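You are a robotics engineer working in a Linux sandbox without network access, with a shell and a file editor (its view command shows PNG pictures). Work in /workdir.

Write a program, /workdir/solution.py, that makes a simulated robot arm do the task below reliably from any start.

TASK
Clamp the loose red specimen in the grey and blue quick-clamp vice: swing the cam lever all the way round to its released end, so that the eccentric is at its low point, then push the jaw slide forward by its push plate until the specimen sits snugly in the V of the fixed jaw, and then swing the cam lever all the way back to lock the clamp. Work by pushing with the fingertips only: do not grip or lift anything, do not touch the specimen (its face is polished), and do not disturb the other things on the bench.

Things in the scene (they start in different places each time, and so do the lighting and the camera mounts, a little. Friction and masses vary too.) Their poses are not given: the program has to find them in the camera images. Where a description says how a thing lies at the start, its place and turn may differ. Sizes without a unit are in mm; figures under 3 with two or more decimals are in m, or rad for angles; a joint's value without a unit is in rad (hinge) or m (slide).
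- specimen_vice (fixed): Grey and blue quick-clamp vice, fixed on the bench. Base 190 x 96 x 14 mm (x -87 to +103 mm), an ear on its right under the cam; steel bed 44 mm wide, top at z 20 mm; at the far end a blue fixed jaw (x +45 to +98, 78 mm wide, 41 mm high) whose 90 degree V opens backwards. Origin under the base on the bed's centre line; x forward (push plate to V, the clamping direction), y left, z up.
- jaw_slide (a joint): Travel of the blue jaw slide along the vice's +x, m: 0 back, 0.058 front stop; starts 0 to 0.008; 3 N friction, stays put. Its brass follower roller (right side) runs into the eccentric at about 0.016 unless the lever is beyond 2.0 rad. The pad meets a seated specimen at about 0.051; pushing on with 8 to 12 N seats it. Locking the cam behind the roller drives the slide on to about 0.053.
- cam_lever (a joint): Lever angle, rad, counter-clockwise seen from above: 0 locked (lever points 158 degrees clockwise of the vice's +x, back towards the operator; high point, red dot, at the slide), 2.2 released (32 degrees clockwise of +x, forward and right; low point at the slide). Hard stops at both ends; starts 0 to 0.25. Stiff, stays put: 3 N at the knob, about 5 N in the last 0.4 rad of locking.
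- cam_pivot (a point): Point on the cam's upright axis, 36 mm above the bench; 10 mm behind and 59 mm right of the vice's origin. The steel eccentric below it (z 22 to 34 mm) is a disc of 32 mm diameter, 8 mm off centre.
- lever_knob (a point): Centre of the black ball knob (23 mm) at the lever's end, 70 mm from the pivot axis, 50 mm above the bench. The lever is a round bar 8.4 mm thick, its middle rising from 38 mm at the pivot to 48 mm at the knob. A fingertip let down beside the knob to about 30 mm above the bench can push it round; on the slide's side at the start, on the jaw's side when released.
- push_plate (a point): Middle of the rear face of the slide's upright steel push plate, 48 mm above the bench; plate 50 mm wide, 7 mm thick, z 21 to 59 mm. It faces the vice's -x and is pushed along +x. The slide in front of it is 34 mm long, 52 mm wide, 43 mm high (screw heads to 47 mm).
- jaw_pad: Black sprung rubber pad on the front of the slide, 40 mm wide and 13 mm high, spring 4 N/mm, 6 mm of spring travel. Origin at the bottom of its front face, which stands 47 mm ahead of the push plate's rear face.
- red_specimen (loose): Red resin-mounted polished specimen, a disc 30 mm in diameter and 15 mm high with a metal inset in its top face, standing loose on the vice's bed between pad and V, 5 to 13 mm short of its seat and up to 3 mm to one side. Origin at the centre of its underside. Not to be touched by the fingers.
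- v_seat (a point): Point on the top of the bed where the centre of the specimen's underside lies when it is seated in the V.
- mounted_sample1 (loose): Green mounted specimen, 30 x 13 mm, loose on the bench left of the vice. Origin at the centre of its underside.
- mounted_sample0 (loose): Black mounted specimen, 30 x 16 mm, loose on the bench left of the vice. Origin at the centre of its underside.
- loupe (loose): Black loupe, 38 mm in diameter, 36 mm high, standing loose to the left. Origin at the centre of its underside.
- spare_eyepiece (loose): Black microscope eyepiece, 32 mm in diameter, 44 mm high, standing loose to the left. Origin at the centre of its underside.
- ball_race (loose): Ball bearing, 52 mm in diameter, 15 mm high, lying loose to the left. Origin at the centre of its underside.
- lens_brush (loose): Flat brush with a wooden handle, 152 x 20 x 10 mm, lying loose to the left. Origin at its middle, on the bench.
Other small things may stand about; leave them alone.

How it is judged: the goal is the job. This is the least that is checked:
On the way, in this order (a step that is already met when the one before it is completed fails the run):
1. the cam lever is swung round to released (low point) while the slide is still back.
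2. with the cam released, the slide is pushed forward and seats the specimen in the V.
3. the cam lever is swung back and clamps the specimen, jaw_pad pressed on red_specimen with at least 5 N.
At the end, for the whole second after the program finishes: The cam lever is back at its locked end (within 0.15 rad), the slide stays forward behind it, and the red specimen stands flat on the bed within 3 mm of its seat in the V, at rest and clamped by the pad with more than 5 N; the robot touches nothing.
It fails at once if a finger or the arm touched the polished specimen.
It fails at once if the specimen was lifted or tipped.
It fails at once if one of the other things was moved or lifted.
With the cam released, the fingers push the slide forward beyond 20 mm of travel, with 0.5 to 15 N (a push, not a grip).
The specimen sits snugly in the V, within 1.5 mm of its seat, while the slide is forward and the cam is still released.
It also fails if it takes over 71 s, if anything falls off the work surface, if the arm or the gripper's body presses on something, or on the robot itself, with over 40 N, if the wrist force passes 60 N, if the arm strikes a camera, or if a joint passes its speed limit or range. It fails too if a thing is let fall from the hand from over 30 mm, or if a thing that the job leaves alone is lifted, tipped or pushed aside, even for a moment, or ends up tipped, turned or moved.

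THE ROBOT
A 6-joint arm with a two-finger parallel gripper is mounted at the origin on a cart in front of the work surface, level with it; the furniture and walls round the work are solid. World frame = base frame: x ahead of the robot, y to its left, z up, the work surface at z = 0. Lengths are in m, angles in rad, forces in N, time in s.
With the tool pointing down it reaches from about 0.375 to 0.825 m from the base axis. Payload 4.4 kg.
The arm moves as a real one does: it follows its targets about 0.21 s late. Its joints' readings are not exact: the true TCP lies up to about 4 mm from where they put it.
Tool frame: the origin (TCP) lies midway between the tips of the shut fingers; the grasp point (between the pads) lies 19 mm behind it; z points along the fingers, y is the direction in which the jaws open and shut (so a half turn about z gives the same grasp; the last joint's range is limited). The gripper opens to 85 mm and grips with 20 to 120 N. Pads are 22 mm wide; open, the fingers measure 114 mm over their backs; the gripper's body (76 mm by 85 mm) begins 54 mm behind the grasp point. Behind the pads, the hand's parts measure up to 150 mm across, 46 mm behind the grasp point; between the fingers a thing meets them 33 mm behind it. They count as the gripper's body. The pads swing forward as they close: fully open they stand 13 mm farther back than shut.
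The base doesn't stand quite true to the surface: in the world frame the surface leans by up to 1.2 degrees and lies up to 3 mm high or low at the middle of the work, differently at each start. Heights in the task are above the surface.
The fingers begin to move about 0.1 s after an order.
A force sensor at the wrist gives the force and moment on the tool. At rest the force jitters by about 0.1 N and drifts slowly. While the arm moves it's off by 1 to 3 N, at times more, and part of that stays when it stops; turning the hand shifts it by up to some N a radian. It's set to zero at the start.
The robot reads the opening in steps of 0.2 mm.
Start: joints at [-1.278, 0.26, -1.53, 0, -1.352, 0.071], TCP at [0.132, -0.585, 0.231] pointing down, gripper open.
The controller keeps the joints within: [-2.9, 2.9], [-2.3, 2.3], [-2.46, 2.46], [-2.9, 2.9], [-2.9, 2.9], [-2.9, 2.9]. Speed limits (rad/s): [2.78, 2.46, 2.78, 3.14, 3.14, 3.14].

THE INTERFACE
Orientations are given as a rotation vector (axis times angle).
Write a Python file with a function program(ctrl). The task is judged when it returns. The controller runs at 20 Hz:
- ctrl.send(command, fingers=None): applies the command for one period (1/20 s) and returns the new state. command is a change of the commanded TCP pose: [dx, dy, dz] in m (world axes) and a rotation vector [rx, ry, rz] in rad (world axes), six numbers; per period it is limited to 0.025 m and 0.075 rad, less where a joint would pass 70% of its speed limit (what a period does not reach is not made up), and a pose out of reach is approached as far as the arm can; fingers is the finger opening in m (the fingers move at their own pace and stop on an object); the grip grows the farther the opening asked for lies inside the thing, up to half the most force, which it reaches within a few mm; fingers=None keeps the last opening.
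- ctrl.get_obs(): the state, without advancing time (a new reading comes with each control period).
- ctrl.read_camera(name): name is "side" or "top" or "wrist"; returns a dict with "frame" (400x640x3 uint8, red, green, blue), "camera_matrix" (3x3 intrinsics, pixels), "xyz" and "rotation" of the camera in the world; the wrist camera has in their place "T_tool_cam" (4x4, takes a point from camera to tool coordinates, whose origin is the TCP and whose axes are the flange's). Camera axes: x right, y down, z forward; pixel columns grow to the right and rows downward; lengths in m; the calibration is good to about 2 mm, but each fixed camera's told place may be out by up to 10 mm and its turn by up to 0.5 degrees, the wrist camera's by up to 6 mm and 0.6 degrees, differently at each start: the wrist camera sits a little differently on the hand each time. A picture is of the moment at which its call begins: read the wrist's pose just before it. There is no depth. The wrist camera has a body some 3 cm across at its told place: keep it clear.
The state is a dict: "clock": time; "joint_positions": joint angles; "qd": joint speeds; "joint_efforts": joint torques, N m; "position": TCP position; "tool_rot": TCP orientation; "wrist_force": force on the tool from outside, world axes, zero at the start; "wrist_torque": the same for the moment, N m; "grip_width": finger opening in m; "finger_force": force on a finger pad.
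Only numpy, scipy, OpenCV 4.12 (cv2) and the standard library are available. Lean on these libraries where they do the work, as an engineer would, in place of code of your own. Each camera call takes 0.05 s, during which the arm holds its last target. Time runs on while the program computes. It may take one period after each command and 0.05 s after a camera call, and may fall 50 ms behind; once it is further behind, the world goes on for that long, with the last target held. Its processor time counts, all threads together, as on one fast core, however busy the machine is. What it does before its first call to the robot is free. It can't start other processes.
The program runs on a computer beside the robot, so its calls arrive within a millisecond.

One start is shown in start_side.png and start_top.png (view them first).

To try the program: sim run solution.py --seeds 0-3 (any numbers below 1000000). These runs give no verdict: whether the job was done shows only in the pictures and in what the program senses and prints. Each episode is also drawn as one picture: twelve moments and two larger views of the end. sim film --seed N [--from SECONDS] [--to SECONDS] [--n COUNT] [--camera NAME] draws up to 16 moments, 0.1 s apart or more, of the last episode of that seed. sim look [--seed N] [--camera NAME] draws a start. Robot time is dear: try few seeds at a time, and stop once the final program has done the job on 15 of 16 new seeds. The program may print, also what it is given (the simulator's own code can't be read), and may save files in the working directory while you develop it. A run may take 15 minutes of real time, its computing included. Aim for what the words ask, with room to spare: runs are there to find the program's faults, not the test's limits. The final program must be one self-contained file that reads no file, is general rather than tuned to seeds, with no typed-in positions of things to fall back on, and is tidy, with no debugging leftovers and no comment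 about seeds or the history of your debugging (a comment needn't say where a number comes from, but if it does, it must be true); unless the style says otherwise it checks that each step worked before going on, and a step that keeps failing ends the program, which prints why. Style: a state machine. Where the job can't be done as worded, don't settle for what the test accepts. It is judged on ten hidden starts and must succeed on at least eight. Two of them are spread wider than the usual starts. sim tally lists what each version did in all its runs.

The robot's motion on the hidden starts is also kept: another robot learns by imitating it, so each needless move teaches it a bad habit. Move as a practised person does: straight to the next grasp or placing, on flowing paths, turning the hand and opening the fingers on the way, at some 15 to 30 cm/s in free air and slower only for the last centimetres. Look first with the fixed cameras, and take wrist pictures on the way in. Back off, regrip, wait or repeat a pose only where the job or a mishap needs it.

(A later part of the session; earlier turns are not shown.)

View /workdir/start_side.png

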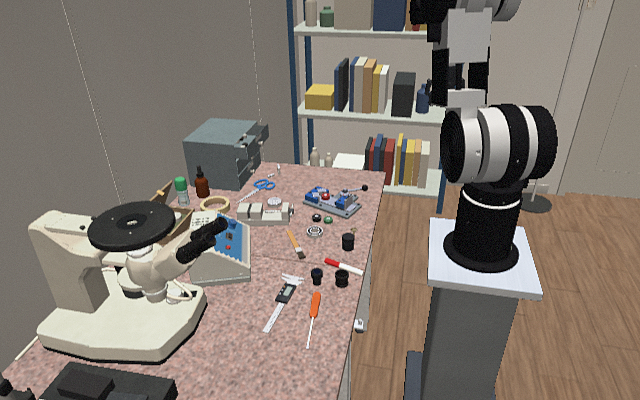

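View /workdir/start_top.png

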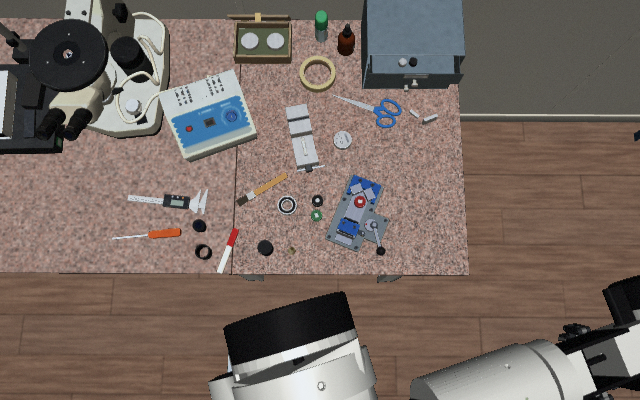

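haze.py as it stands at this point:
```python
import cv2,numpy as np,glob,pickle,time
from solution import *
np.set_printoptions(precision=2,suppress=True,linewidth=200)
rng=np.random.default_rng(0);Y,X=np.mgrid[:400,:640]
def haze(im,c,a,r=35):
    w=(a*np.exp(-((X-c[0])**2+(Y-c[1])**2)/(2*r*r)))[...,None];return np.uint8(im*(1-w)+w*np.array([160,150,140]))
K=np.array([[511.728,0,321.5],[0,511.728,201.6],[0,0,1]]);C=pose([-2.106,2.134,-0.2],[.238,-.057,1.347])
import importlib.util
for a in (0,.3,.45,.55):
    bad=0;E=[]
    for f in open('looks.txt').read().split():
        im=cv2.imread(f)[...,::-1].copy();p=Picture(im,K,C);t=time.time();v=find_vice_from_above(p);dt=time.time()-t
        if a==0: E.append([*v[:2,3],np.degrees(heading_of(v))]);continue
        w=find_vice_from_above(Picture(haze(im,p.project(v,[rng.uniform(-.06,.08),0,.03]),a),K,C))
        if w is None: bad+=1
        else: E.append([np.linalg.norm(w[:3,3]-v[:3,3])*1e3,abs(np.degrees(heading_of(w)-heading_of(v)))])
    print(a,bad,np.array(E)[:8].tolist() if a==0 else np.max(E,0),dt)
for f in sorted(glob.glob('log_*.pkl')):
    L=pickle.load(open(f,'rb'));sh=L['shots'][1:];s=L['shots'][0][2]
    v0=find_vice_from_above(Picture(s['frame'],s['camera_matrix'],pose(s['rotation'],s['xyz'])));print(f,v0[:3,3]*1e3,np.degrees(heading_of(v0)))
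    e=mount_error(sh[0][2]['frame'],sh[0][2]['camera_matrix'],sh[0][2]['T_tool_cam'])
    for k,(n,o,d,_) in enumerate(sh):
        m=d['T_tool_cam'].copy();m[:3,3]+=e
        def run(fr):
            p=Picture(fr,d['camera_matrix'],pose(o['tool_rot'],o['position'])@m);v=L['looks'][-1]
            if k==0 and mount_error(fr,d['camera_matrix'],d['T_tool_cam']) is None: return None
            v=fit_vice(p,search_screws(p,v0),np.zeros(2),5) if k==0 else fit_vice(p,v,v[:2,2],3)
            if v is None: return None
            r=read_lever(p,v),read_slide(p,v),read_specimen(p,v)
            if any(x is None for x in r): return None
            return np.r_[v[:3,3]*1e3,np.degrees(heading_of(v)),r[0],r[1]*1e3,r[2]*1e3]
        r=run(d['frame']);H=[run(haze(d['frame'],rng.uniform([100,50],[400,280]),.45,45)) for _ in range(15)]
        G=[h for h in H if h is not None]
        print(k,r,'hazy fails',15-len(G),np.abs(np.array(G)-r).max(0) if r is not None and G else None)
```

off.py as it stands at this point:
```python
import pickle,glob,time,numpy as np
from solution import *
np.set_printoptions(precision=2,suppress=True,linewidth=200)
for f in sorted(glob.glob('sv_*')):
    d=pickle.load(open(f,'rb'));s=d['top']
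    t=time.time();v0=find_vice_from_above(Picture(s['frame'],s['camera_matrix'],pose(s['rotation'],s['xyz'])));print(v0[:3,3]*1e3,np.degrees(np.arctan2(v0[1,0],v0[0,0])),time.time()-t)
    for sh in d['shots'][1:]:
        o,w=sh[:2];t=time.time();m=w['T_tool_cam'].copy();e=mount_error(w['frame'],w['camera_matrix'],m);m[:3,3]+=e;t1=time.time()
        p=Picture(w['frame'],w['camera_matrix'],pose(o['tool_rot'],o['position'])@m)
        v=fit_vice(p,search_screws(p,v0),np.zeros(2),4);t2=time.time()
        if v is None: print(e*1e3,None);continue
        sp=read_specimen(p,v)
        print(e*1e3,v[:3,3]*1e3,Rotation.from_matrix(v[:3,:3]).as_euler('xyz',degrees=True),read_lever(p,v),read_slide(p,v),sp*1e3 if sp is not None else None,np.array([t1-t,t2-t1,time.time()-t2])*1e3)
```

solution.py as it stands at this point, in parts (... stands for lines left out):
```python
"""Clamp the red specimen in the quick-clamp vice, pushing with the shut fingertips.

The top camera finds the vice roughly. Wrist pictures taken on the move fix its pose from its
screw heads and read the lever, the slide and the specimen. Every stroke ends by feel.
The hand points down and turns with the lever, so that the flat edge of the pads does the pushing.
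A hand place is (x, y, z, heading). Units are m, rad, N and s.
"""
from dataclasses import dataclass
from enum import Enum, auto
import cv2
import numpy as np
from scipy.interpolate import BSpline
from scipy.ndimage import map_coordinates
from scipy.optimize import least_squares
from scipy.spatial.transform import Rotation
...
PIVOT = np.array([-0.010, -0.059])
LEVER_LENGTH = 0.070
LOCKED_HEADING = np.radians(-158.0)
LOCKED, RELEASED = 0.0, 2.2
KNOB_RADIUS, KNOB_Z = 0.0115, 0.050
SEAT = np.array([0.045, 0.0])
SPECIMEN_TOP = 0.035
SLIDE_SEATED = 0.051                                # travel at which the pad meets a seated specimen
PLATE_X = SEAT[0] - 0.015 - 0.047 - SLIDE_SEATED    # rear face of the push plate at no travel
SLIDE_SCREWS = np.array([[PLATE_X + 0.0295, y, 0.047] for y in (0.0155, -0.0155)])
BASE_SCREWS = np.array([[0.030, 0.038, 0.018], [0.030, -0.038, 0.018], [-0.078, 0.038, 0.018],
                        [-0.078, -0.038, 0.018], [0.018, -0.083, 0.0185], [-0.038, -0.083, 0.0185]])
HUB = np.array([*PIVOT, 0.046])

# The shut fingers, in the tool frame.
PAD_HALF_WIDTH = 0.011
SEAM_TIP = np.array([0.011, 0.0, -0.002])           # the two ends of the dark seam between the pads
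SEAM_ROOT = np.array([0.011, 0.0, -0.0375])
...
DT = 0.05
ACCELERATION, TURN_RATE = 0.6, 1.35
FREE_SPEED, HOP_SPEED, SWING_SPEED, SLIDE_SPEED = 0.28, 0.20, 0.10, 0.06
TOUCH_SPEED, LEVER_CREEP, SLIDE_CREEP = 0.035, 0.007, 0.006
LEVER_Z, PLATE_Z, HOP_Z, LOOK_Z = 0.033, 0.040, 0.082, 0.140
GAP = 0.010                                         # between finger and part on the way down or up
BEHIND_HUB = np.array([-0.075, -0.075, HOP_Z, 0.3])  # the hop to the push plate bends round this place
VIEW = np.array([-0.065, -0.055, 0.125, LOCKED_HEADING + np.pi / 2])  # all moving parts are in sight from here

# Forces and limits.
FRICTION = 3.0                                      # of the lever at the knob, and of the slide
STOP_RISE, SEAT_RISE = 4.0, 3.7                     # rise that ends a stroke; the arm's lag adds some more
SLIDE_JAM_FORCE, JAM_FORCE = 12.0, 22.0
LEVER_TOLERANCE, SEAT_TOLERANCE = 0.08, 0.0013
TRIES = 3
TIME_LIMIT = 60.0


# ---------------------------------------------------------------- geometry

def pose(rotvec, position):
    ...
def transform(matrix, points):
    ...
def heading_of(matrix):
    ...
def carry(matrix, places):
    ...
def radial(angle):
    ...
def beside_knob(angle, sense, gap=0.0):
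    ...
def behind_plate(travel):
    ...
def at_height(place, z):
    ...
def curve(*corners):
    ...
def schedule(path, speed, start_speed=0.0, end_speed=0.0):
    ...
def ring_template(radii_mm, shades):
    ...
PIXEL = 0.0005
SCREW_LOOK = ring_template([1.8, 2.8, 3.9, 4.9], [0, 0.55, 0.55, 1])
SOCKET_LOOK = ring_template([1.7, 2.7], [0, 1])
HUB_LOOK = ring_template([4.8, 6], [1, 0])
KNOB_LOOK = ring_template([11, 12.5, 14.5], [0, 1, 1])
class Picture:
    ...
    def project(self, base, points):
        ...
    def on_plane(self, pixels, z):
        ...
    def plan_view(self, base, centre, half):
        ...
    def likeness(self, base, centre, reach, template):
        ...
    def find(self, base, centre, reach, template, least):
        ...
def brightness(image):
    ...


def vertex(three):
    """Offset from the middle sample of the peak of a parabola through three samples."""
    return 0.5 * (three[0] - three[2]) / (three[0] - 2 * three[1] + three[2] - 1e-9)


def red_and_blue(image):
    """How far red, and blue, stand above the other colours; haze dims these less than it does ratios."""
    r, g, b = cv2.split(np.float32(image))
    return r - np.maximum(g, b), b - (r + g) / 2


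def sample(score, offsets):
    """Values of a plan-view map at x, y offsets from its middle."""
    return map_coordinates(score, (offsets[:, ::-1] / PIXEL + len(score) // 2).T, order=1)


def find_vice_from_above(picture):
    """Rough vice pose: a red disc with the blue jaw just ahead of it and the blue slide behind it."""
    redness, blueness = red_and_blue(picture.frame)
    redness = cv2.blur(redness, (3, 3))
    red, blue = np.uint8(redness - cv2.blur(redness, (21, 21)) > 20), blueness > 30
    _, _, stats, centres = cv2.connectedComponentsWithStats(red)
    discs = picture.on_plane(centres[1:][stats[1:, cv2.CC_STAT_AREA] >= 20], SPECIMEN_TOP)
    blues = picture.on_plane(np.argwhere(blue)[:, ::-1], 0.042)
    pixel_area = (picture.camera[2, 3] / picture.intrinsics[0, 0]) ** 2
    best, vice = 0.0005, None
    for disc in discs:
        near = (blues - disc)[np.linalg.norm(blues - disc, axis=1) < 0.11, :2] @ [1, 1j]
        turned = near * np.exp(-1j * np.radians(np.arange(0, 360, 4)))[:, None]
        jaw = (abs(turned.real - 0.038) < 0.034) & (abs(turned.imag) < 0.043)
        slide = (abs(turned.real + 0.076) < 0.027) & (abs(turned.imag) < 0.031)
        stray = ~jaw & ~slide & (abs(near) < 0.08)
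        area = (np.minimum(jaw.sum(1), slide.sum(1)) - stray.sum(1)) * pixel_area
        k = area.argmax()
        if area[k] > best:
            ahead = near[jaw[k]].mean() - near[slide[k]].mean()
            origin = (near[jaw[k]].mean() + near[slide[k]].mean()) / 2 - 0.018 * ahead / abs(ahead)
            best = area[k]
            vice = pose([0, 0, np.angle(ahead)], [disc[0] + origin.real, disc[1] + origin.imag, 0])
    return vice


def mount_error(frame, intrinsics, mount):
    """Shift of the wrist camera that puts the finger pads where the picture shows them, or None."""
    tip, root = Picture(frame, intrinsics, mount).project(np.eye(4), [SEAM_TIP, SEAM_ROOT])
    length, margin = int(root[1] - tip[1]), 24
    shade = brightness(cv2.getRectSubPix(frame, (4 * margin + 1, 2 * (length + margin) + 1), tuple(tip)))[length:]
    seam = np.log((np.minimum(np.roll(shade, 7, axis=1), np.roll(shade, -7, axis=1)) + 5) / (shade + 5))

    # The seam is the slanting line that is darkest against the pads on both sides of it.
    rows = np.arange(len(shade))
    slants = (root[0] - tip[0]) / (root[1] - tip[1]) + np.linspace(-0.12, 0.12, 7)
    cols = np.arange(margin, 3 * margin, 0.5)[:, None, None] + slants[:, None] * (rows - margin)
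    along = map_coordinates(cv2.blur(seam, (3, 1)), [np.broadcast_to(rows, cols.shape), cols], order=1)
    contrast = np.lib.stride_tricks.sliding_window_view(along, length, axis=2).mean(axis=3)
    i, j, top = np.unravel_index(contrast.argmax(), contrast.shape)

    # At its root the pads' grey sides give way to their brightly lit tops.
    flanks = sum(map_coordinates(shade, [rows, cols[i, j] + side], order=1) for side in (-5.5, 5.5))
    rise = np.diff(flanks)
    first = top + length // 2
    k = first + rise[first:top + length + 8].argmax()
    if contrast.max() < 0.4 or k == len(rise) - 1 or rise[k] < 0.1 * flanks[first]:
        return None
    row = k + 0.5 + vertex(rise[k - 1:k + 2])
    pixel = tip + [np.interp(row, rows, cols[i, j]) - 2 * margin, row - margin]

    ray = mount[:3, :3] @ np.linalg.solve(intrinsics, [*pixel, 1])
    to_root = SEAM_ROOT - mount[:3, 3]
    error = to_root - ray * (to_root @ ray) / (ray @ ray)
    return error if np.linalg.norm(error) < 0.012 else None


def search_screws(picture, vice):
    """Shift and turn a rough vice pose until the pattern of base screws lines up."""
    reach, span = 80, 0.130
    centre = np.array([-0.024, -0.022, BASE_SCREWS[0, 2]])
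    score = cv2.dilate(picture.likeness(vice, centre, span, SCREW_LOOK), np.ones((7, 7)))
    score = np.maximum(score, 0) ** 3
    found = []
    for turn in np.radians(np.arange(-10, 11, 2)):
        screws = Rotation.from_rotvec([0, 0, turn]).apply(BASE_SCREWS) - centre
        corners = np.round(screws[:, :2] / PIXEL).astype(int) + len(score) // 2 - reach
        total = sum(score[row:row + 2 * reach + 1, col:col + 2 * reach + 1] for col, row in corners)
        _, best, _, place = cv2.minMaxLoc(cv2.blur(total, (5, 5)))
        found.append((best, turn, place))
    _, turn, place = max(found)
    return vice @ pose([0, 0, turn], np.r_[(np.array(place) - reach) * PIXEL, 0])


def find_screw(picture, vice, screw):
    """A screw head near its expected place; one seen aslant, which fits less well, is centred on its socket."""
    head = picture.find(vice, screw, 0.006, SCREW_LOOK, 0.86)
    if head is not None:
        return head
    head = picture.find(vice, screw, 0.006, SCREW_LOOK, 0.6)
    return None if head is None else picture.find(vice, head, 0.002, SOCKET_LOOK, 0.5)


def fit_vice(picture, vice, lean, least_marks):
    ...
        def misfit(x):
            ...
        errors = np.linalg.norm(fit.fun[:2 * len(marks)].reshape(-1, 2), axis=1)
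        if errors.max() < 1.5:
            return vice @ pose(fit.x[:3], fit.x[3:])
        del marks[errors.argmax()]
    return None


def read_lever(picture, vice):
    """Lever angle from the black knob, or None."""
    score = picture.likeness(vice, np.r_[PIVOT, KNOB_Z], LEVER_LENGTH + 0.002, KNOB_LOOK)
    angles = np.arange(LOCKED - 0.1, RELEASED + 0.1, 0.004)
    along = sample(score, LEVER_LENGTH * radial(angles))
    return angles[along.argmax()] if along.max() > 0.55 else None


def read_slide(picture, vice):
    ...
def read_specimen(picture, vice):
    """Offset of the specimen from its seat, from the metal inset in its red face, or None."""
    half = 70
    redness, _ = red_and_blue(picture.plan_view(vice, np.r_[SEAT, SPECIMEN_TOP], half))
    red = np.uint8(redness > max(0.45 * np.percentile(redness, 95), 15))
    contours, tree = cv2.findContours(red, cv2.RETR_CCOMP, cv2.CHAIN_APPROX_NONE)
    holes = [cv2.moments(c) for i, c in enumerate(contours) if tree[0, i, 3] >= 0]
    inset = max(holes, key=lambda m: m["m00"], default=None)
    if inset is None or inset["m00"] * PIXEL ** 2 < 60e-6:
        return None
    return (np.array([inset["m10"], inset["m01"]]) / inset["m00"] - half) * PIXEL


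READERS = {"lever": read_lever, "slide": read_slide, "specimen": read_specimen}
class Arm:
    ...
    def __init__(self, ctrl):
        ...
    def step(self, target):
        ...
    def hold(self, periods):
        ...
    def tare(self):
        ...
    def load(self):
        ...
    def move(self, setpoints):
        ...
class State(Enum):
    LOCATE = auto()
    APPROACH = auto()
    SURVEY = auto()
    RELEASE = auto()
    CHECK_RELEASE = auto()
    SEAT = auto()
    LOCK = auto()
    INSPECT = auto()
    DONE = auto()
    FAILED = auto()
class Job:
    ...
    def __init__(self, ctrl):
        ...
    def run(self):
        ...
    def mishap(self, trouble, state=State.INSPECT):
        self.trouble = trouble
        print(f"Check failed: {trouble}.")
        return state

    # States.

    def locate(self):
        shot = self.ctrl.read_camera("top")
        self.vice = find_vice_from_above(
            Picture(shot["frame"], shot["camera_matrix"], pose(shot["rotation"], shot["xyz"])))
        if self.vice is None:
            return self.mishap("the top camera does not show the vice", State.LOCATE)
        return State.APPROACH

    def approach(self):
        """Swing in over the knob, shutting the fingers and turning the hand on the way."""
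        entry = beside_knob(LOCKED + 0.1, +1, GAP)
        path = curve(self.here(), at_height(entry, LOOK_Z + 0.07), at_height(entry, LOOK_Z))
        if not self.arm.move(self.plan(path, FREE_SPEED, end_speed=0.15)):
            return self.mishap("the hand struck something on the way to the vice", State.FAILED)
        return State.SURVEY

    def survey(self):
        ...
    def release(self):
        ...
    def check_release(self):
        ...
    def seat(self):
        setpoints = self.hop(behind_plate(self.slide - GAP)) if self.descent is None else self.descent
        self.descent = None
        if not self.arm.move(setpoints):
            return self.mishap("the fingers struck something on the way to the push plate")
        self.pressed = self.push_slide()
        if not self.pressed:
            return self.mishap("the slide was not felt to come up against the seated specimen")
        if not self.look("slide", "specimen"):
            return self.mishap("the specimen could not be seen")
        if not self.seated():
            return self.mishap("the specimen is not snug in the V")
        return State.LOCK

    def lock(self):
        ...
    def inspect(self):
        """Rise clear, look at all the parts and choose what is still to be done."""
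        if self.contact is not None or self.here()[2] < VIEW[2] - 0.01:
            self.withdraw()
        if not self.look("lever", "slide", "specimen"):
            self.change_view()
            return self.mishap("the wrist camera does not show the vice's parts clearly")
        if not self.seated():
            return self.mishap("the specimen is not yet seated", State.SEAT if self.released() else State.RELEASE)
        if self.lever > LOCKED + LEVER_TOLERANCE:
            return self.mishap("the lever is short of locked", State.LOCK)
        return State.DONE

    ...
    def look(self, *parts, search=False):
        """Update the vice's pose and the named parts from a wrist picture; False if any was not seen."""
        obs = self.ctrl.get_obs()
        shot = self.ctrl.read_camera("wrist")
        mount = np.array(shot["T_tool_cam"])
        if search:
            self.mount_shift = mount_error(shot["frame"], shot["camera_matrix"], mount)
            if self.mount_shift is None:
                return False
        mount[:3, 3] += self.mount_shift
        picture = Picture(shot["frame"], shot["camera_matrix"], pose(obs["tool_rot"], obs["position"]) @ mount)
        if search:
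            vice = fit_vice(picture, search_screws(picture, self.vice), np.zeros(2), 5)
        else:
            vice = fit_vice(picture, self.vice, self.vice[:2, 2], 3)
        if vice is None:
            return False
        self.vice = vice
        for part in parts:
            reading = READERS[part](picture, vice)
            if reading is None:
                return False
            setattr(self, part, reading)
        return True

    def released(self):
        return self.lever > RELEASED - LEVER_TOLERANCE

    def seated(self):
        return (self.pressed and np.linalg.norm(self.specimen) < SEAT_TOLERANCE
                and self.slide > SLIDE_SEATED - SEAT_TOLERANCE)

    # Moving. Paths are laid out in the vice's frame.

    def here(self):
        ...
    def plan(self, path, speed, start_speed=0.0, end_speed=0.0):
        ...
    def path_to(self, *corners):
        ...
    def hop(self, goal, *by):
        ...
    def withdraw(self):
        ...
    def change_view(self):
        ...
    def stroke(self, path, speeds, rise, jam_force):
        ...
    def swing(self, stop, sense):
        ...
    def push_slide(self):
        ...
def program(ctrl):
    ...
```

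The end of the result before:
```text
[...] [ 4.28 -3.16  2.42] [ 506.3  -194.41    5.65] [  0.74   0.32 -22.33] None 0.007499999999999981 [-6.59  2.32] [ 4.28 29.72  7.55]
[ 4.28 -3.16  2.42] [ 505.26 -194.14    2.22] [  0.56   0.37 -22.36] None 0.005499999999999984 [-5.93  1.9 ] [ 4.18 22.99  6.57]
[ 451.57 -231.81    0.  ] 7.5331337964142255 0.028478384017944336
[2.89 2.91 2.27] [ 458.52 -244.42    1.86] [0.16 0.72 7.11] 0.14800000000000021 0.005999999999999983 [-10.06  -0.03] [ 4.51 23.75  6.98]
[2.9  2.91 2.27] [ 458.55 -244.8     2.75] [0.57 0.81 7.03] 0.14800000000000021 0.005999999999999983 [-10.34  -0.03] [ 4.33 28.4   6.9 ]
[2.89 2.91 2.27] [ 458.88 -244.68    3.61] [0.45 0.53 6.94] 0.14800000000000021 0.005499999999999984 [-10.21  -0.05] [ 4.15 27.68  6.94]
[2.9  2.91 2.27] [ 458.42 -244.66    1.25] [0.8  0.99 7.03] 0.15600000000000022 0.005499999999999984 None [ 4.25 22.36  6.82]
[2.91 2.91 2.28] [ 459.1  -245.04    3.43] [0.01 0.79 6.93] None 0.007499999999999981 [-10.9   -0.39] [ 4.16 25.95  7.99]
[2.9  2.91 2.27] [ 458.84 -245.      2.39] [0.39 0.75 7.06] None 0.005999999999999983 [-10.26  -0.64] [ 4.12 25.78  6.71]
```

```bash
cd /workdir; python3 - <<'E'
s=open('solution.py').read()
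def rep(a,b):
    global s
    assert s.count(a)==1,(s.count(a),a)
    s=s.replace(a,b)
def between(a,b,new):
    global s
    i=s.index(a);j=s.index(b,i);s=s[:i]+new+s[j:]
between("BASE_SCREWS = ","HUB = ",'''BASE_SCREWS = np.array([[x, y, 0.018] for x in (0.030, -0.078) for y in (0.038, -0.038)])
EAR_SCREWS = np.array([[x, -0.083, 0.0185] for x in (0.018, -0.038)])
''')
rep(".apply(BASE_SCREWS)",".apply(np.r_[BASE_SCREWS, EAR_SCREWS])")
rep("pattern of base screws","pattern of its screws")
between("def find_screw","def read_lever",'''def find_base_screw(picture, vice, screw):
    """A tall screw head near its expected place, centred on its socket, which a slanting view does not shift."""
    head = picture.find(vice, screw, 0.006, SCREW_LOOK, 0.66)
    return None if head is None else picture.find(vice, head, 0.002, SOCKET_LOOK, 0.5)


def fit_vice(picture, vice, rough):
    """Vice pose fitted to the screw heads and cam hub found near where `vice` puts them, or None.

    A `rough` pose needs more marks and is trusted only to be level; a fitted one is trusted throughout.
    """
    least_marks, trust = (5, [40, 40, 0, 20, 20, 20]) if rough else (3, [50, 50, 50, 150, 150, 150])
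    marks = [(screw, find_base_screw(picture, vice, screw)) for screw in BASE_SCREWS]
    marks += [(screw, picture.find(vice, screw, 0.006, SCREW_LOOK, 0.75)) for screw in EAR_SCREWS]
    marks.append((HUB, picture.find(vice, HUB, 0.006, HUB_LOOK, 0.7)))
    marks = [(point, picture.project(vice, seen)) for point, seen in marks if seen is not None]
    while len(marks) >= least_marks:
        points, pixels = map(np.array, zip(*marks))

        def misfit(x):
            return np.r_[(picture.project(vice @ pose(x[:3], x[3:]), points) - pixels).ravel(), trust * x]

        fit = least_squares(misfit, np.zeros(6), method="lm")
        errors = np.linalg.norm(fit.fun[:2 * len(marks)].reshape(-1, 2), axis=1)
        if errors.max() < 1.2:
            return vice @ pose(fit.x[:3], fit.x[3:])
        del marks[errors.argmax()]
    return None


''')
between("        if search:\n            vice = fit","        if vice is None:",'''        vice = fit_vice(picture, search_screws(picture, self.vice) if search else self.vice, rough=search)
''')
rep('''        if not self.seated():
            return self.mishap("the specimen is not snug''','''        if not self.seated(SNUG_TOLERANCE):
            return self.mishap("the specimen is not snug''')
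rep("if not self.seated():","if not self.seated(CLAMPED_TOLERANCE):")
between("    def seated(","    # Moving.",'''    def seated(self, tolerance):
        return self.pressed and np.linalg.norm(self.specimen) < tolerance and self.slide > SLIDE_SEATED - tolerance

''')
rep("LEVER_TOLERANCE, SEAT_TOLERANCE = 0.08, 0.0013","LEVER_TOLERANCE = 0.08\nSNUG_TOLERANCE, CLAMPED_TOLERANCE = 0.0012, 0.002    # seen from straight above, and aslant from VIEW")
between("def red_and_blue","def sample","")
between("    redness, blueness = red_and_blue","    blues = ",'''    r, g, b = cv2.split(cv2.blur(np.float32(picture.frame), (3, 3)))
    discs = []
    for ratio in (1.8, 1.55, 1.42):     # a smudge on the lens pales the red
        _, _, stats, centres = cv2.connectedComponentsWithStats(np.uint8(r > ratio * np.maximum(g, b)))
        areas = stats[:, cv2.CC_STAT_AREA]
        discs.extend(picture.on_plane(centres[(areas >= 30) & (areas < 250)], SPECIMEN_TOP))
    blue = b - (r + g) / 2 > 30
''')
rep('''    redness, _ = red_and_blue(picture.plan_view(vice, np.r_[SEAT, SPECIMEN_TOP], half))
''','''    r, g, b = cv2.split(np.float32(picture.plan_view(vice, np.r_[SEAT, SPECIMEN_TOP], half)))
    redness = r - np.maximum(g, b)
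''')
open('solution.py','w').write(s)
E
sed -i 's/v0),np.zeros(2),5)/v0),True)/; s/fit_vice(p,v,v\[:2,2\],3)/fit_vice(p,L["looks"][max(k-1,int(L["looks"][0][2,3]==0))],False)/' haze.py; sed -i 's/v0),np.zeros(2),4)/v0),True)/' off.py
OMP_NUM_THREADS=1 python3 haze.py; python3 off.py
```

```text
0 0 [[0.5201506147255491, -0.2061075368567141, 13.626698075092891], [0.5221257434542028, -0.19129091958742606, -1.742592128476946], [0.4793551178756217, -0.17476794694704623, -12.253920919744113], [0.48672546967392405, -0.26925506185748427, 4.802212347630539], [0.5641415085077305, -0.2873825869697012, -24.965809597104123], [0.6027825416425622, -0.2569499062854834, -4.635654949062414], [0.547408928209039, -0.2265179207736672, -8.21717604328247], [0.4704043411409626, -0.2865215247332113, -5.697134247829363]] 0.011670827865600586
0.3 0 [1.51 1.32] 0.009943008422851562
0.45 2 [1.91 0.88] 0.00895071029663086
0.55 20 [2.73 1.08] 0.008965253829956055
log_34170.pkl [ 587.88 -301.94    0.  ] -1.1216238356689108
0 [ 588.25 -305.22    2.39   -2.06    0.12   -0.5    -8.39   -2.27] hazy fails 0 [0.05 0.11 0.22 0.01 0.   0.   0.07 0.06]
1 [ 586.4  -306.13    1.83   -1.92    2.19    0.5    -8.6    -2.73] hazy fails 0 [0.03 0.02 0.07 0.01 0.   0.5  0.07 0.02]
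2 [ 586.38 -305.91    1.26   -1.95    2.19   52.5     0.03   -0.04] hazy fails 0 [0.05 0.02 0.09 0.02 0.   0.   0.08 0.04]
3 [ 588.04 -305.38    2.08   -2.03   -0.     52.5     0.29    0.42] hazy fails 0 [0.04 0.06 0.13 0.01 0.   0.   0.1  0.05]
log_57715.pkl [ 520.53 -151.47    0.  ] -11.896580299594847
0 [ 511.34 -148.86    2.49  -11.81    0.21    1.5   -10.6     3.23] hazy fails 1 [0.08 0.07 0.18 0.02 0.   0.   0.04 0.04]
1 [ 511.31 -148.52    1.59  -11.75    0.21    1.5   -10.7     3.07] hazy fails 0 [0.1  0.12 0.38 0.03 0.   0.   0.1  0.14]
2 [ 510.66 -148.96    0.59  -11.7     2.2     2.5   -10.62    2.86] hazy fails 0 [0.01 0.03 0.04 0.02 0.   0.   0.02 0.05]
3 [ 510.46 -149.16    0.18  -11.87    2.2    52.5     0.11    0.26] hazy fails 0 [0.09 0.08 0.11 0.04 0.   0.   0.12 0.12]
4 [ 511.28 -148.93    1.1   -11.76   -0.     52.5     0.57    0.78] hazy fails 0 [0.11 0.07 0.25 0.04 0.   0.   0.07 0.16]
log_73435.pkl [ 528.09 -127.6     0.  ] -7.7780899041481195
0 [ 525.63 -133.91    7.09   -7.24    0.16    1.     -7.59   -0.84] hazy fails 2 [0.03 0.05 0.13 0.02 0.   0.   0.06 0.05]
1 [ 527.6  -132.22    7.26   -7.2     2.2     2.     -7.91   -1.13] hazy fails 0 [0.15 0.1  0.31 0.05 0.01 0.   0.13 0.09]
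2 [ 526.56 -132.75    7.24   -7.23    2.2    52.5     0.06    0.24] hazy fails 0 [0.08 0.04 0.15 0.03 0.   0.   0.08 0.04]
3 [ 525.89 -133.85    8.27   -7.49    2.21   50.5    -0.47    0.15] hazy fails 0 [0.11 0.15 0.38 0.03 0.   0.   0.07 0.12]
4 [ 525.48 -133.94    7.31   -7.34   -0.     52.5     0.23    0.51] hazy fails 0 [0.07 0.1  0.33 0.05 0.   0.   0.11 0.1 ]
[ 510.41 -197.83    0.  ] -22.875243938437062 0.014390707015991211
[ 4.27 -3.16  2.42] [ 507.19 -193.26    4.82] [  0.87   0.09 -22.38] 0.1320000000000002 0.005499999999999984 [-6.42  2.5 ] [ 5.1  28.69  6.83]
[ 4.27 -3.16  2.42] [ 506.99 -194.11    4.64] [  1.19   0.13 -22.4 ] 0.1320000000000002 0.005499999999999984 [-6.38  2.6 ] [ 4.33 27.71  6.61]
[ 4.28 -3.16  2.42] [ 507.19 -195.41    5.41] [  1.1   -0.24 -22.52] 0.1320000000000002 0.004999999999999984 [-6.27  3.1 ] [ 4.31 26.13  7.19]
[ 4.28 -3.16  2.42] [ 506.73 -193.92    3.55] [  1.42   0.28 -22.41] 0.1320000000000002 0.005499999999999984 [-6.24  2.5 ] [ 4.31 26.71  6.69]
[ 4.28 -3.16  2.42] [ 506.29 -194.4     5.64] [  0.74   0.32 -22.33] None 0.007499999999999981 [-6.59  2.32] [ 4.37 27.42  6.66]
[ 4.28 -3.16  2.42] [ 505.24 -194.06    3.24] [  0.83   0.5  -22.35] None 0.005499999999999984 [-6.19  2.23] [ 4.32 26.48  6.93]
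[ 451.15 -231.24    0.  ] 8.0312977545684 0.014006614685058594
[2.89 2.91 2.27] [ 458.64 -244.26    3.09] [0.39 0.61 7.1 ] 0.14800000000000021 0.005999999999999983 [-10.37  -0.29] [ 4.52 29.03  7.95]
[2.9  2.91 2.27] [ 458.6  -244.8     3.01] [0.44 0.79 7.08] 0.14800000000000021 0.005999999999999983 [-10.45  -0.24] [ 4.33 26.88  7.1 ]
[2.89 2.91 2.27] [ 458.92 -244.65    3.71] [0.45 0.72 6.81] 0.14800000000000021 0.004999999999999984 [-10.33   0.02] [ 4.3  25.01  7.  ]
[2.9  2.91 2.27] [ 458.46 -244.47    2.59] [1.06 0.95 6.99] 0.15200000000000022 0.005499999999999984 None [ 4.27 27.47  6.64]
[2.91 2.91 2.28] [ 458.97 -244.99    3.63] [0.2  0.49 6.98] None 0.007499999999999981 [-10.5   -0.36] [ 4.42 27.92  6.8 ]
[2.9  2.91 2.27] [ 458.89 -244.92    2.8 ] [0.79 0.77 7.01] None 0.005499999999999984 [-10.45  -0.36] [ 4.31 26.92  7.98]
```

```bash
cd /workdir; python3 - <<'E'
s=open('solution.py').read()
def rep(a,b):
    global s
    assert s.count(a)==1,(s.count(a),a)
    s=s.replace(a,b)
def between(a,b,new):
    global s
    i=s.index(a);j=s.index(b,i);s=s[:i]+new+s[j:]
s=s.replace("find_vice_from_above","find_vice_roughly")
between("    def locate(","    def approach",'''    def locate(self):
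        for name in ("top", "side"):
            shot = self.ctrl.read_camera(name)
            camera = pose(shot["rotation"], shot["xyz"])
            self.vice = find_vice_roughly(Picture(shot["frame"], shot["camera_matrix"], camera))
            if self.vice is not None:
                return State.APPROACH
        return self.mishap("neither fixed camera shows the vice", State.LOCATE)

''')
rep("    pixel_area = (picture.camera[2, 3] / picture.intrinsics[0, 0]) ** 2\n    best, vice = 0.0005, None","    best, vice = 40, None")
rep("area = (np.minimum(jaw.sum(1), slide.sum(1)) - stray.sum(1)) * pixel_area","area = np.minimum(jaw.sum(1), slide.sum(1)) - stray.sum(1)")
rep("(areas >= 30)","(areas >= 20)")
rep("contrast.max() < 0.4 or k == len(rise) - 1 or rise[k] < 0.1 * flanks[first]:\n        return None","contrast.max() < 0.08 or k == len(rise) - 1 or rise[k] < 0.04 * flanks[first]:\n        return np.zeros(3)")
rep("< 0.012 else None","< 0.012 else np.zeros(3)")
rep("where the picture shows them, or None.","where the picture shows them; none if it doesn't.")
rep('''            if self.mount_shift is None:
                return False
''','')
rep("The top camera finds","A fixed camera finds")
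open('solution.py','w').write(s)
E
sed -i 's/find_vice_from_above/find_vice_roughly/g' haze.py off.py tt.py
for s in $(seq 100 119); do sim look --seed $s --camera side; done | awk '{print $2}' > sides.txt
cat > ts.py <<'E'
exec(open('haze.py').read().split('for a in')[0])
Ks=np.array([[441.129,0,320.4],[0,441.129,197],[0,0,1]]);Cs=pose([-.269,2.653,-1.468],[.234,1.123,.825])
for f,g in zip(open('looks.txt').read().split(),open('sides.txt').read().split()):
    v=find_vice_roughly(Picture(cv2.imread(f)[...,::-1].copy(),K,C));w=find_vice_roughly(Picture(cv2.imread(g)[...,::-1].copy(),Ks,Cs))
    print(None if w is None else round(np.degrees(heading_of(w)-heading_of(v))),end=' ')
print()
for f in glob.glob('cap_*.pkl'):
    d=pickle.load(open(f,'rb'))
    for n in ('top','side'):
        s=d[n];v=find_vice_roughly(Picture(s['frame'],s['camera_matrix'],pose(s['rotation'],s['xyz'])));print(n,None if v is None else (v[:3,3]*1e3,np.degrees(heading_of(v))))
for f in sorted(glob.glob('log_*.pkl')):
    d=pickle.load(open(f,'rb'))['shots'][1][2]
    print([mount_error(haze(d['frame'],c,a,45),d['camera_matrix'],d['T_tool_cam'])*1e3 for a in (0,.45,.6) for c in ((295,270),(280,300))])
E
python3 ts.py;  OMP_NUM_THREADS=1 python3 haze.py | cut -c1-130
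```

```text
None 6 None None None None None None None None None None None None None 15 None None None None 
top (array([ 451.15, -231.24,    0.  ]), np.float64(8.0312977545684))
side None
top (array([ 510.41, -197.83,    0.  ]), np.float64(-22.875243938437062))
side None
[array([-1.35,  1.09, -0.62]), array([-1.35,  1.09, -0.62]), array([-1.37,  1.4 , -0.58]), array([-1.38,  1.4 , -0.59]), array([-1.37,  1.4 , -0.58]), array([-1.38,  1.4 , -0.59])]
[array([2.5 , 2.61, 1.95]), array([2.5 , 2.61, 1.95]), array([2.51, 2.61, 1.95]), array([2.5 , 2.61, 1.95]), array([2.51, 2.61, 1.96]), array([2.5 , 2.61, 1.95])]
[array([1.68, 0.36, 1.06]), array([1.68, 0.36, 1.06]), array([1.68, 0.36, 1.06]), array([1.71, 0.17, 1.06]), array([1.68, 0.36, 1.07]), array([1.71, 0.17, 1.06])]
0 0 [[0.5201506147255491, -0.2061075368567141, 13.626698075092891], [0.5221257434542028, -0.19129091958742606, -1.742592128476946]
0.3 0 [1.51 1.32] 0.009604454040527344
0.45 1 [1.91 0.88] 0.00980234146118164
0.55 14 [5.14 3.58] 0.009869098663330078
log_34170.pkl [ 587.88 -301.94    0.  ] -1.1216238356689108
0 [ 588.25 -305.22    2.39   -2.06    0.12   -0.5    -8.39   -2.27] hazy fails 0 [0.05 0.11 0.22 0.01 0.   0.   0.07 0.06]
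1 [ 586.4  -306.13    1.83   -1.92    2.19    0.5    -8.6    -2.73] hazy fails 0 [0.03 0.02 0.07 0.01 0.   0.5  0.07 0.02]
2 [ 586.38 -305.91    1.26   -1.95    2.19   52.5     0.03   -0.04] hazy fails 0 [0.05 0.02 0.09 0.02 0.   0.   0.08 0.04]
3 [ 588.04 -305.38    2.08   -2.03   -0.     52.5     0.29    0.42] hazy fails 0 [0.04 0.06 0.13 0.01 0.   0.   0.1  0.05]
log_57715.pkl [ 520.53 -151.47    0.  ] -11.896580299594847
0 [ 511.34 -148.86    2.49  -11.81    0.21    1.5   -10.6     3.23] hazy fails 0 [0.08 0.07 0.18 0.02 0.   0.   0.04 0.04]
1 [ 511.31 -148.52    1.59  -11.75    0.21    1.5   -10.7     3.07] hazy fails 0 [0.1  0.12 0.38 0.03 0.   0.   0.1  0.14]
2 [ 510.66 -148.96    0.59  -11.7     2.2     2.5   -10.62    2.86] hazy fails 0 [0.01 0.03 0.04 0.02 0.   0.   0.02 0.05]
3 [ 510.46 -149.16    0.18  -11.87    2.2    52.5     0.11    0.26] hazy fails 0 [0.09 0.08 0.11 0.04 0.   0.   0.12 0.12]
4 [ 511.28 -148.93    1.1   -11.76   -0.     52.5     0.57    0.78] hazy fails 0 [0.11 0.07 0.25 0.04 0.   0.   0.07 0.16]
log_73435.pkl [ 528.09 -127.6     0.  ] -7.7780899041481195
0 [ 525.63 -133.91    7.09   -7.24    0.16    1.     -7.59   -0.84] hazy fails 0 [0.06 0.05 0.13 0.02 0.   0.   0.06 0.05]
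1 [ 527.6  -132.22    7.26   -7.2     2.2     2.     -7.91   -1.13] hazy fails 0 [0.15 0.1  0.31 0.05 0.01 0.   0.13 0.09]
2 [ 526.56 -132.75    7.24   -7.23    2.2    52.5     0.06    0.24] hazy fails 0 [0.08 0.04 0.15 0.03 0.   0.   0.08 0.04]
3 [ 525.89 -133.85    8.27   -7.49    2.21   50.5    -0.47    0.15] hazy fails 0 [0.11 0.15 0.38 0.03 0.   0.   0.07 0.12]
4 [ 525.48 -133.94    7.31   -7.34   -0.     52.5     0.23    0.51] hazy fails 0 [0.07 0.1  0.33 0.05 0.   0.   0.11 0.1 ]
```

```bash
cd /workdir; python3 - <<'E'
s=open('solution.py').read()
i=s.index("    def locate(");j=s.index("    def approach",i)
s=s[:i]+'''    def locate(self):
        shot = self.ctrl.read_camera("top")
        camera = pose(shot["rotation"], shot["xyz"])
        self.vice = find_vice_roughly(Picture(shot["frame"], shot["camera_matrix"], camera))
        if self.vice is None:
            return self.mishap("the top camera does not show the vice", State.LOCATE)
        return State.APPROACH

'''+s[j:]
s=s.replace("A fixed camera finds","The top camera finds").replace("shows them; none if it doesn't.","shows them; zero if they are not seen.")
open('solution.py','w').write(s)
E
awk 'length>120' solution.py; sim run solution.py --seeds 3000-3007
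```

```text
seed 3000: ran (16.8 s)
  peaks (forces smoothed over 0.04 s; joint_speed as a share of its limit): {'wrist_N': 18.04, 'joint_speed': 0.45}
  printed:
    Clamped: lever at -0.00 rad, slide at 52.5 mm, specimen 0.8 mm from its seat.
seed 3001: ran (17.05 s)
  peaks (forces smoothed over 0.04 s; joint_speed as a share of its limit): {'wrist_N': 18.13, 'joint_speed': 0.44}
  printed:
    Clamped: lever at -0.00 rad, slide at 53.0 mm, specimen 0.9 mm from its seat.
seed 3002: ran (17.1 s)
  peaks (forces smoothed over 0.04 s; joint_speed as a share of its limit): {'wrist_N': 16.28, 'joint_speed': 0.45}
  printed:
    Clamped: lever at -0.00 rad, slide at 52.5 mm, specimen 0.8 mm from its seat.
seed 3003: ran (17.0 s)
  peaks (forces smoothed over 0.04 s; joint_speed as a share of its limit): {'wrist_N': 18.85, 'joint_speed': 0.45}
  printed:
    Clamped: lever at -0.00 rad, slide at 52.5 mm, specimen 1.0 mm from its seat.
seed 3004: ran (16.65 s)
  peaks (forces smoothed over 0.04 s; joint_speed as a share of its limit): {'wrist_N': 18.44, 'joint_speed': 0.44}
  printed:
    Clamped: lever at -0.01 rad, slide at 52.5 mm, specimen 0.6 mm from its seat.
seed 3005: ran (17.15 s)
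  peaks (forces smoothed over 0.04 s; joint_speed as a share of its limit): {'wrist_N': 19.73, 'joint_speed': 0.43}
  printed:
    Clamped: lever at -0.00 rad, slide at 52.5 mm, specimen 0.4 mm from its seat.
seed 3006: ran (16.95 s)
  peaks (forces smoothed over 0.04 s; joint_speed as a share of its limit): {'wrist_N': 16.69, 'joint_speed': 0.44}
  printed:
    Clamped: lever at 0.00 rad, slide at 53.0 mm, specimen 1.0 mm from its seat.
seed 3007: ran (16.9 s)
  peaks (forces smoothed over 0.04 s; joint_speed as a share of its limit): {'wrist_N': 17.24, 'joint_speed': 0.43}
  printed:
    Clamped: lever at -0.00 rad, slide at 52.5 mm, specimen 0.6 mm from its seat.
seed 3000 drawn, picture: /workdir/pics/film_33_3000.png
seed 3001 drawn, picture: /workdir/pics/film_33_3001.png
seed 3002 drawn, picture: /workdir/pics/film_33_3002.png
seed 3003 drawn, picture: /workdir/pics/film_33_3003.png
seed 3004 drawn, picture: /workdir/pics/film_33_3004.png
seed 3005 drawn, picture: /workdir/pics/film_33_3005.png
seed 3006 drawn, picture: /workdir/pics/film_33_3006.png
seed 3007 drawn, picture: /workdir/pics/film_33_3007.png
8 run
```

```bash
cd /workdir; sim run solution.py --seeds 3008-3015; python3 - <<'E'
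import cv2,numpy as np,glob
T=[cv2.resize(cv2.imread(glob.glob(f'pics/film_*_{s}.png')[0])[675:1075,:600],(420,280),interpolation=cv2.INTER_AREA) for s in range(3000,3016)]
cv2.imwrite('t.png',np.vstack([np.hstack(T[i:i+4]) for i in range(0,16,4)]))
E
sim film --seed 3003 --from 2 --to 15.5 --n 16 --camera wrist; sim tally
```

View /workdir/t.png

```text
seed 3008: ran (17.37 s, 0.07 s of it while the program computed)
  peaks (forces smoothed over 0.04 s; joint_speed as a share of its limit): {'wrist_N': 16.08, 'joint_speed': 0.44}
  printed:
    Clamped: lever at -0.00 rad, slide at 52.5 mm, specimen 0.4 mm from its seat.
seed 3009: ran (17.52 s, 0.07 s of it while the program computed)
  peaks (forces smoothed over 0.04 s; joint_speed as a share of its limit): {'wrist_N': 15.47, 'joint_speed': 0.46}
  printed:
    Clamped: lever at -0.00 rad, slide at 52.5 mm, specimen 0.4 mm from its seat.
seed 3010: ran (17.1 s)
  peaks (forces smoothed over 0.04 s; joint_speed as a share of its limit): {'wrist_N': 15.59, 'joint_speed': 0.45}
  printed:
    Clamped: lever at -0.00 rad, slide at 52.5 mm, specimen 0.9 mm from its seat.
seed 3011: ran (17.4 s)
  peaks (forces smoothed over 0.04 s; joint_speed as a share of its limit): {'wrist_N': 16.72, 'joint_speed': 0.44}
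  printed:
    Clamped: lever at -0.00 rad, slide at 52.5 mm, specimen 0.4 mm from its seat.
seed 3012: ran (17.15 s)
  peaks (forces smoothed over 0.04 s; joint_speed as a share of its limit): {'wrist_N': 16.43, 'joint_speed': 0.44}
  printed:
    Clamped: lever at -0.00 rad, slide at 52.5 mm, specimen 0.5 mm from its seat.
seed 3013: ran (17.1 s)
  peaks (forces smoothed over 0.04 s; joint_speed as a share of its limit): {'wrist_N': 17.91, 'joint_speed': 0.44}
  printed:
    Clamped: lever at -0.00 rad, slide at 52.5 mm, specimen 0.6 mm from its seat.
seed 3014: ran (17.55 s)
  peaks (forces smoothed over 0.04 s; joint_speed as a share of its limit): {'wrist_N': 16.15, 'joint_speed': 0.46}
  printed:
    Clamped: lever at -0.00 rad, slide at 52.5 mm, specimen 0.8 mm from its seat.
seed 3015: ran (17.2 s)
  peaks (forces smoothed over 0.04 s; joint_speed as a share of its limit): {'wrist_N': 16.09, 'joint_speed': 0.44}
  printed:
    Clamped: lever at -0.00 rad, slide at 52.5 mm, specimen 0.6 mm from its seat.
seed 3008 drawn, picture: /workdir/pics/film_41_3008.png
seed 3009 drawn, picture: /workdir/pics/film_41_3009.png
seed 3010 drawn, picture: /workdir/pics/film_41_3010.png
seed 3011 drawn, picture: /workdir/pics/film_41_3011.png
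seed 3012 drawn, picture: /workdir/pics/film_41_3012.png
seed 3013 drawn, picture: /workdir/pics/film_41_3013.png
seed 3014 drawn, picture: /workdir/pics/film_41_3014.png
seed 3015 drawn, picture: /workdir/pics/film_41_3015.png
8 run
picture: /workdir/pics/part_0_3003.png
version 1, cap.py: 2 runs, on seeds 0-1; peak wrist force 0 N, highest fall 0 mm, largest shift of a thing to be left alone 0 mm
version 2, survey.py: 2 runs, on seeds 0-1; peak wrist force 1 N, highest fall 0 mm, largest shift of a thing to be left alone 0 mm
version 3, dev.py: 1 runs, on seeds 0; peak wrist force 27 N, highest fall 0 mm, largest shift of a thing to be left alone 0 mm
version 4, dev.py: 3 runs, on seeds 1-3; peak wrist force 20 N, highest fall 0 mm, largest shift of a thing to be left alone 0 mm
version 5, dev.py: 1 runs, on seeds 2; peak wrist force 20 N, highest fall 0 mm, largest shift of a thing to be left alone 0 mm
version 6, dev.py: 4 runs, on seeds 105,111,122,139; peak wrist force 17 N, highest fall 0 mm, largest shift of a thing to be left alone 0 mm
version 7, fault.py: 1 runs, on seeds 112; peak wrist force 17 N, highest fall 0 mm, largest shift of a thing to be left alone 0 mm
version 8, solution.py: 8 runs, on seeds 2000-2007; peak wrist force 24 N, highest fall 0 mm, largest shift of a thing to be left alone 0 mm
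version 9, dev.py: 3 runs, on seeds 2000,2004,2006; peak wrist force 24 N, highest fall 0 mm, largest shift of a thing to be left alone 0 mm
version 10, solution.py as it stands: 16 runs, on seeds 3000-3015; peak wrist force 20 N, highest fall 0 mm, largest shift of a thing to be left alone 0 mm
```

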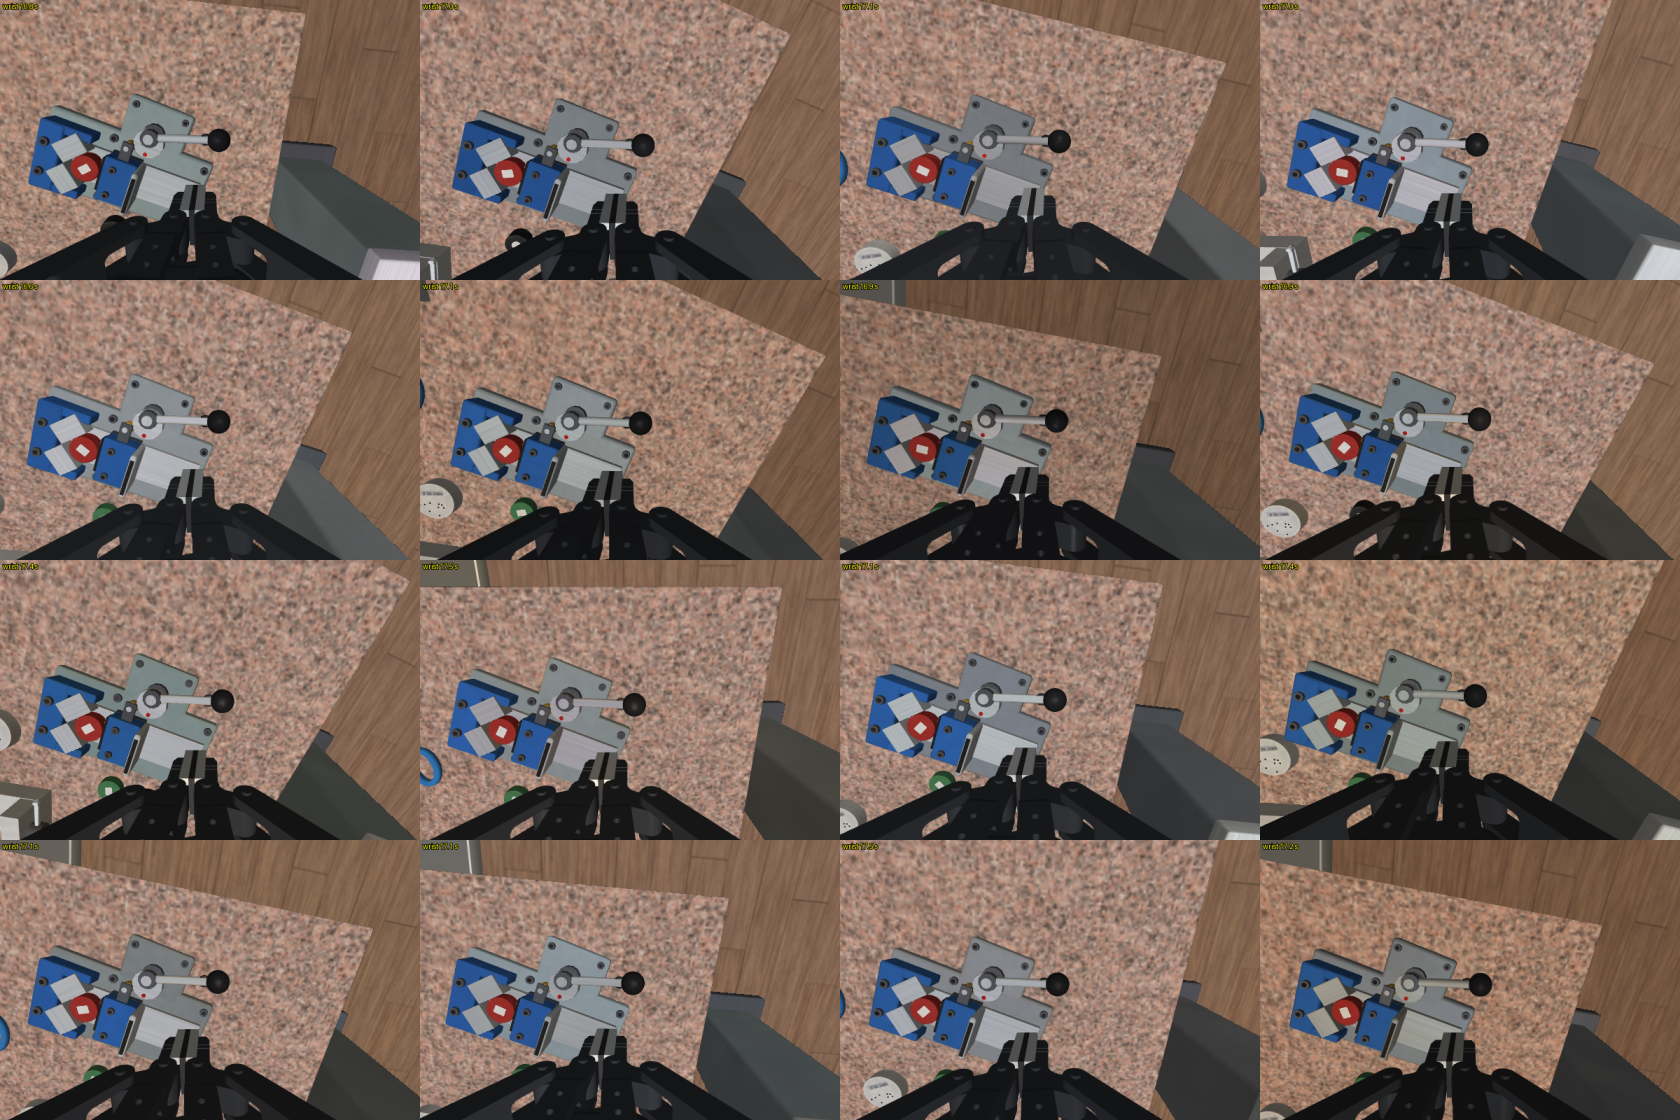

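View /workdir/pics/part_0_3003.png

```bash
cd /workdir; mkdir -p dev && mv ba*.p* cap* d2.py dev.py diag.py fault.py haze.py log_* looks.txt sides.txt off.py rect.py show.py summ.py survey.py sv_* t.png t2.png tail.py tm.py ts.py tt.py v.py dev/; rm -rf __pycache__; ls; grep -n -i "seed\|open(\|pickle" solution.py
```

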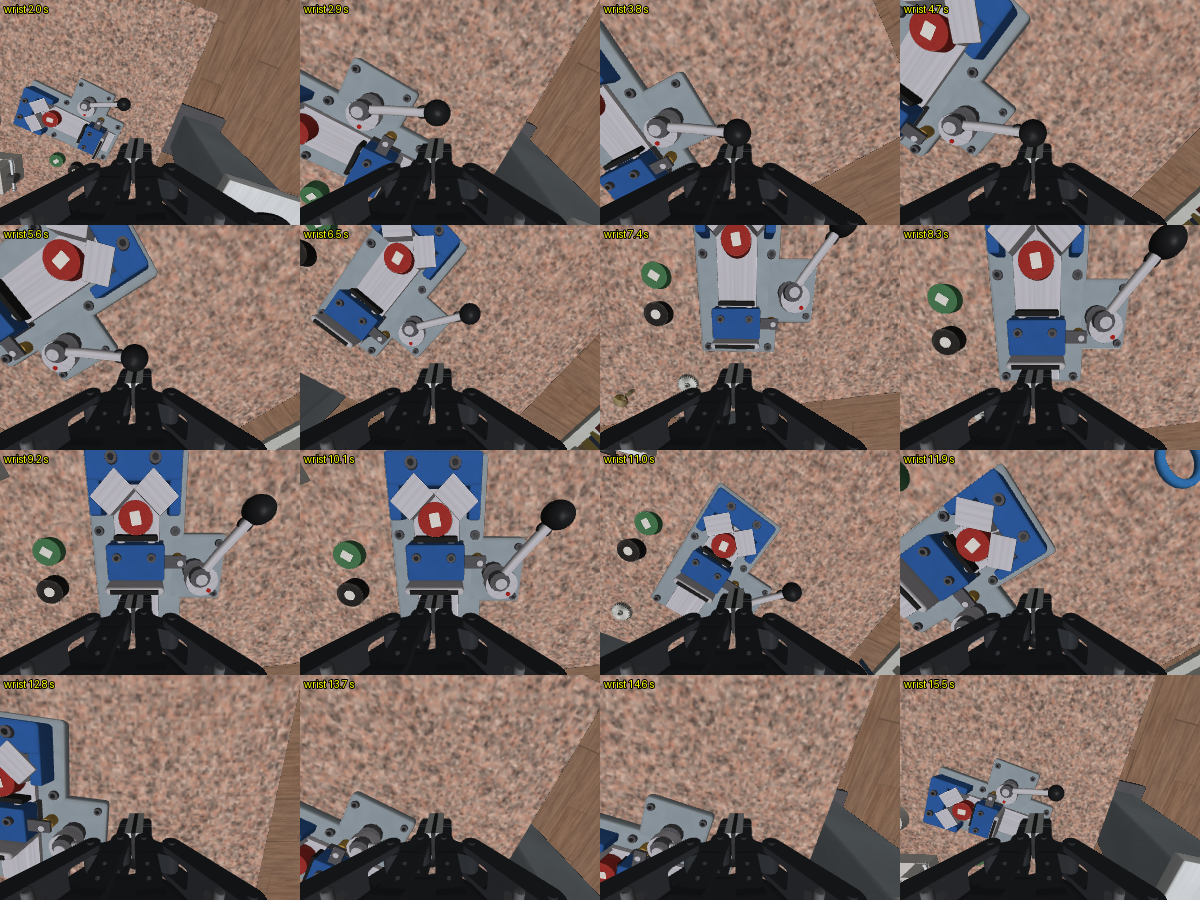

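```text
dev
pics
solution.py
start_side.png
start_top.png
```

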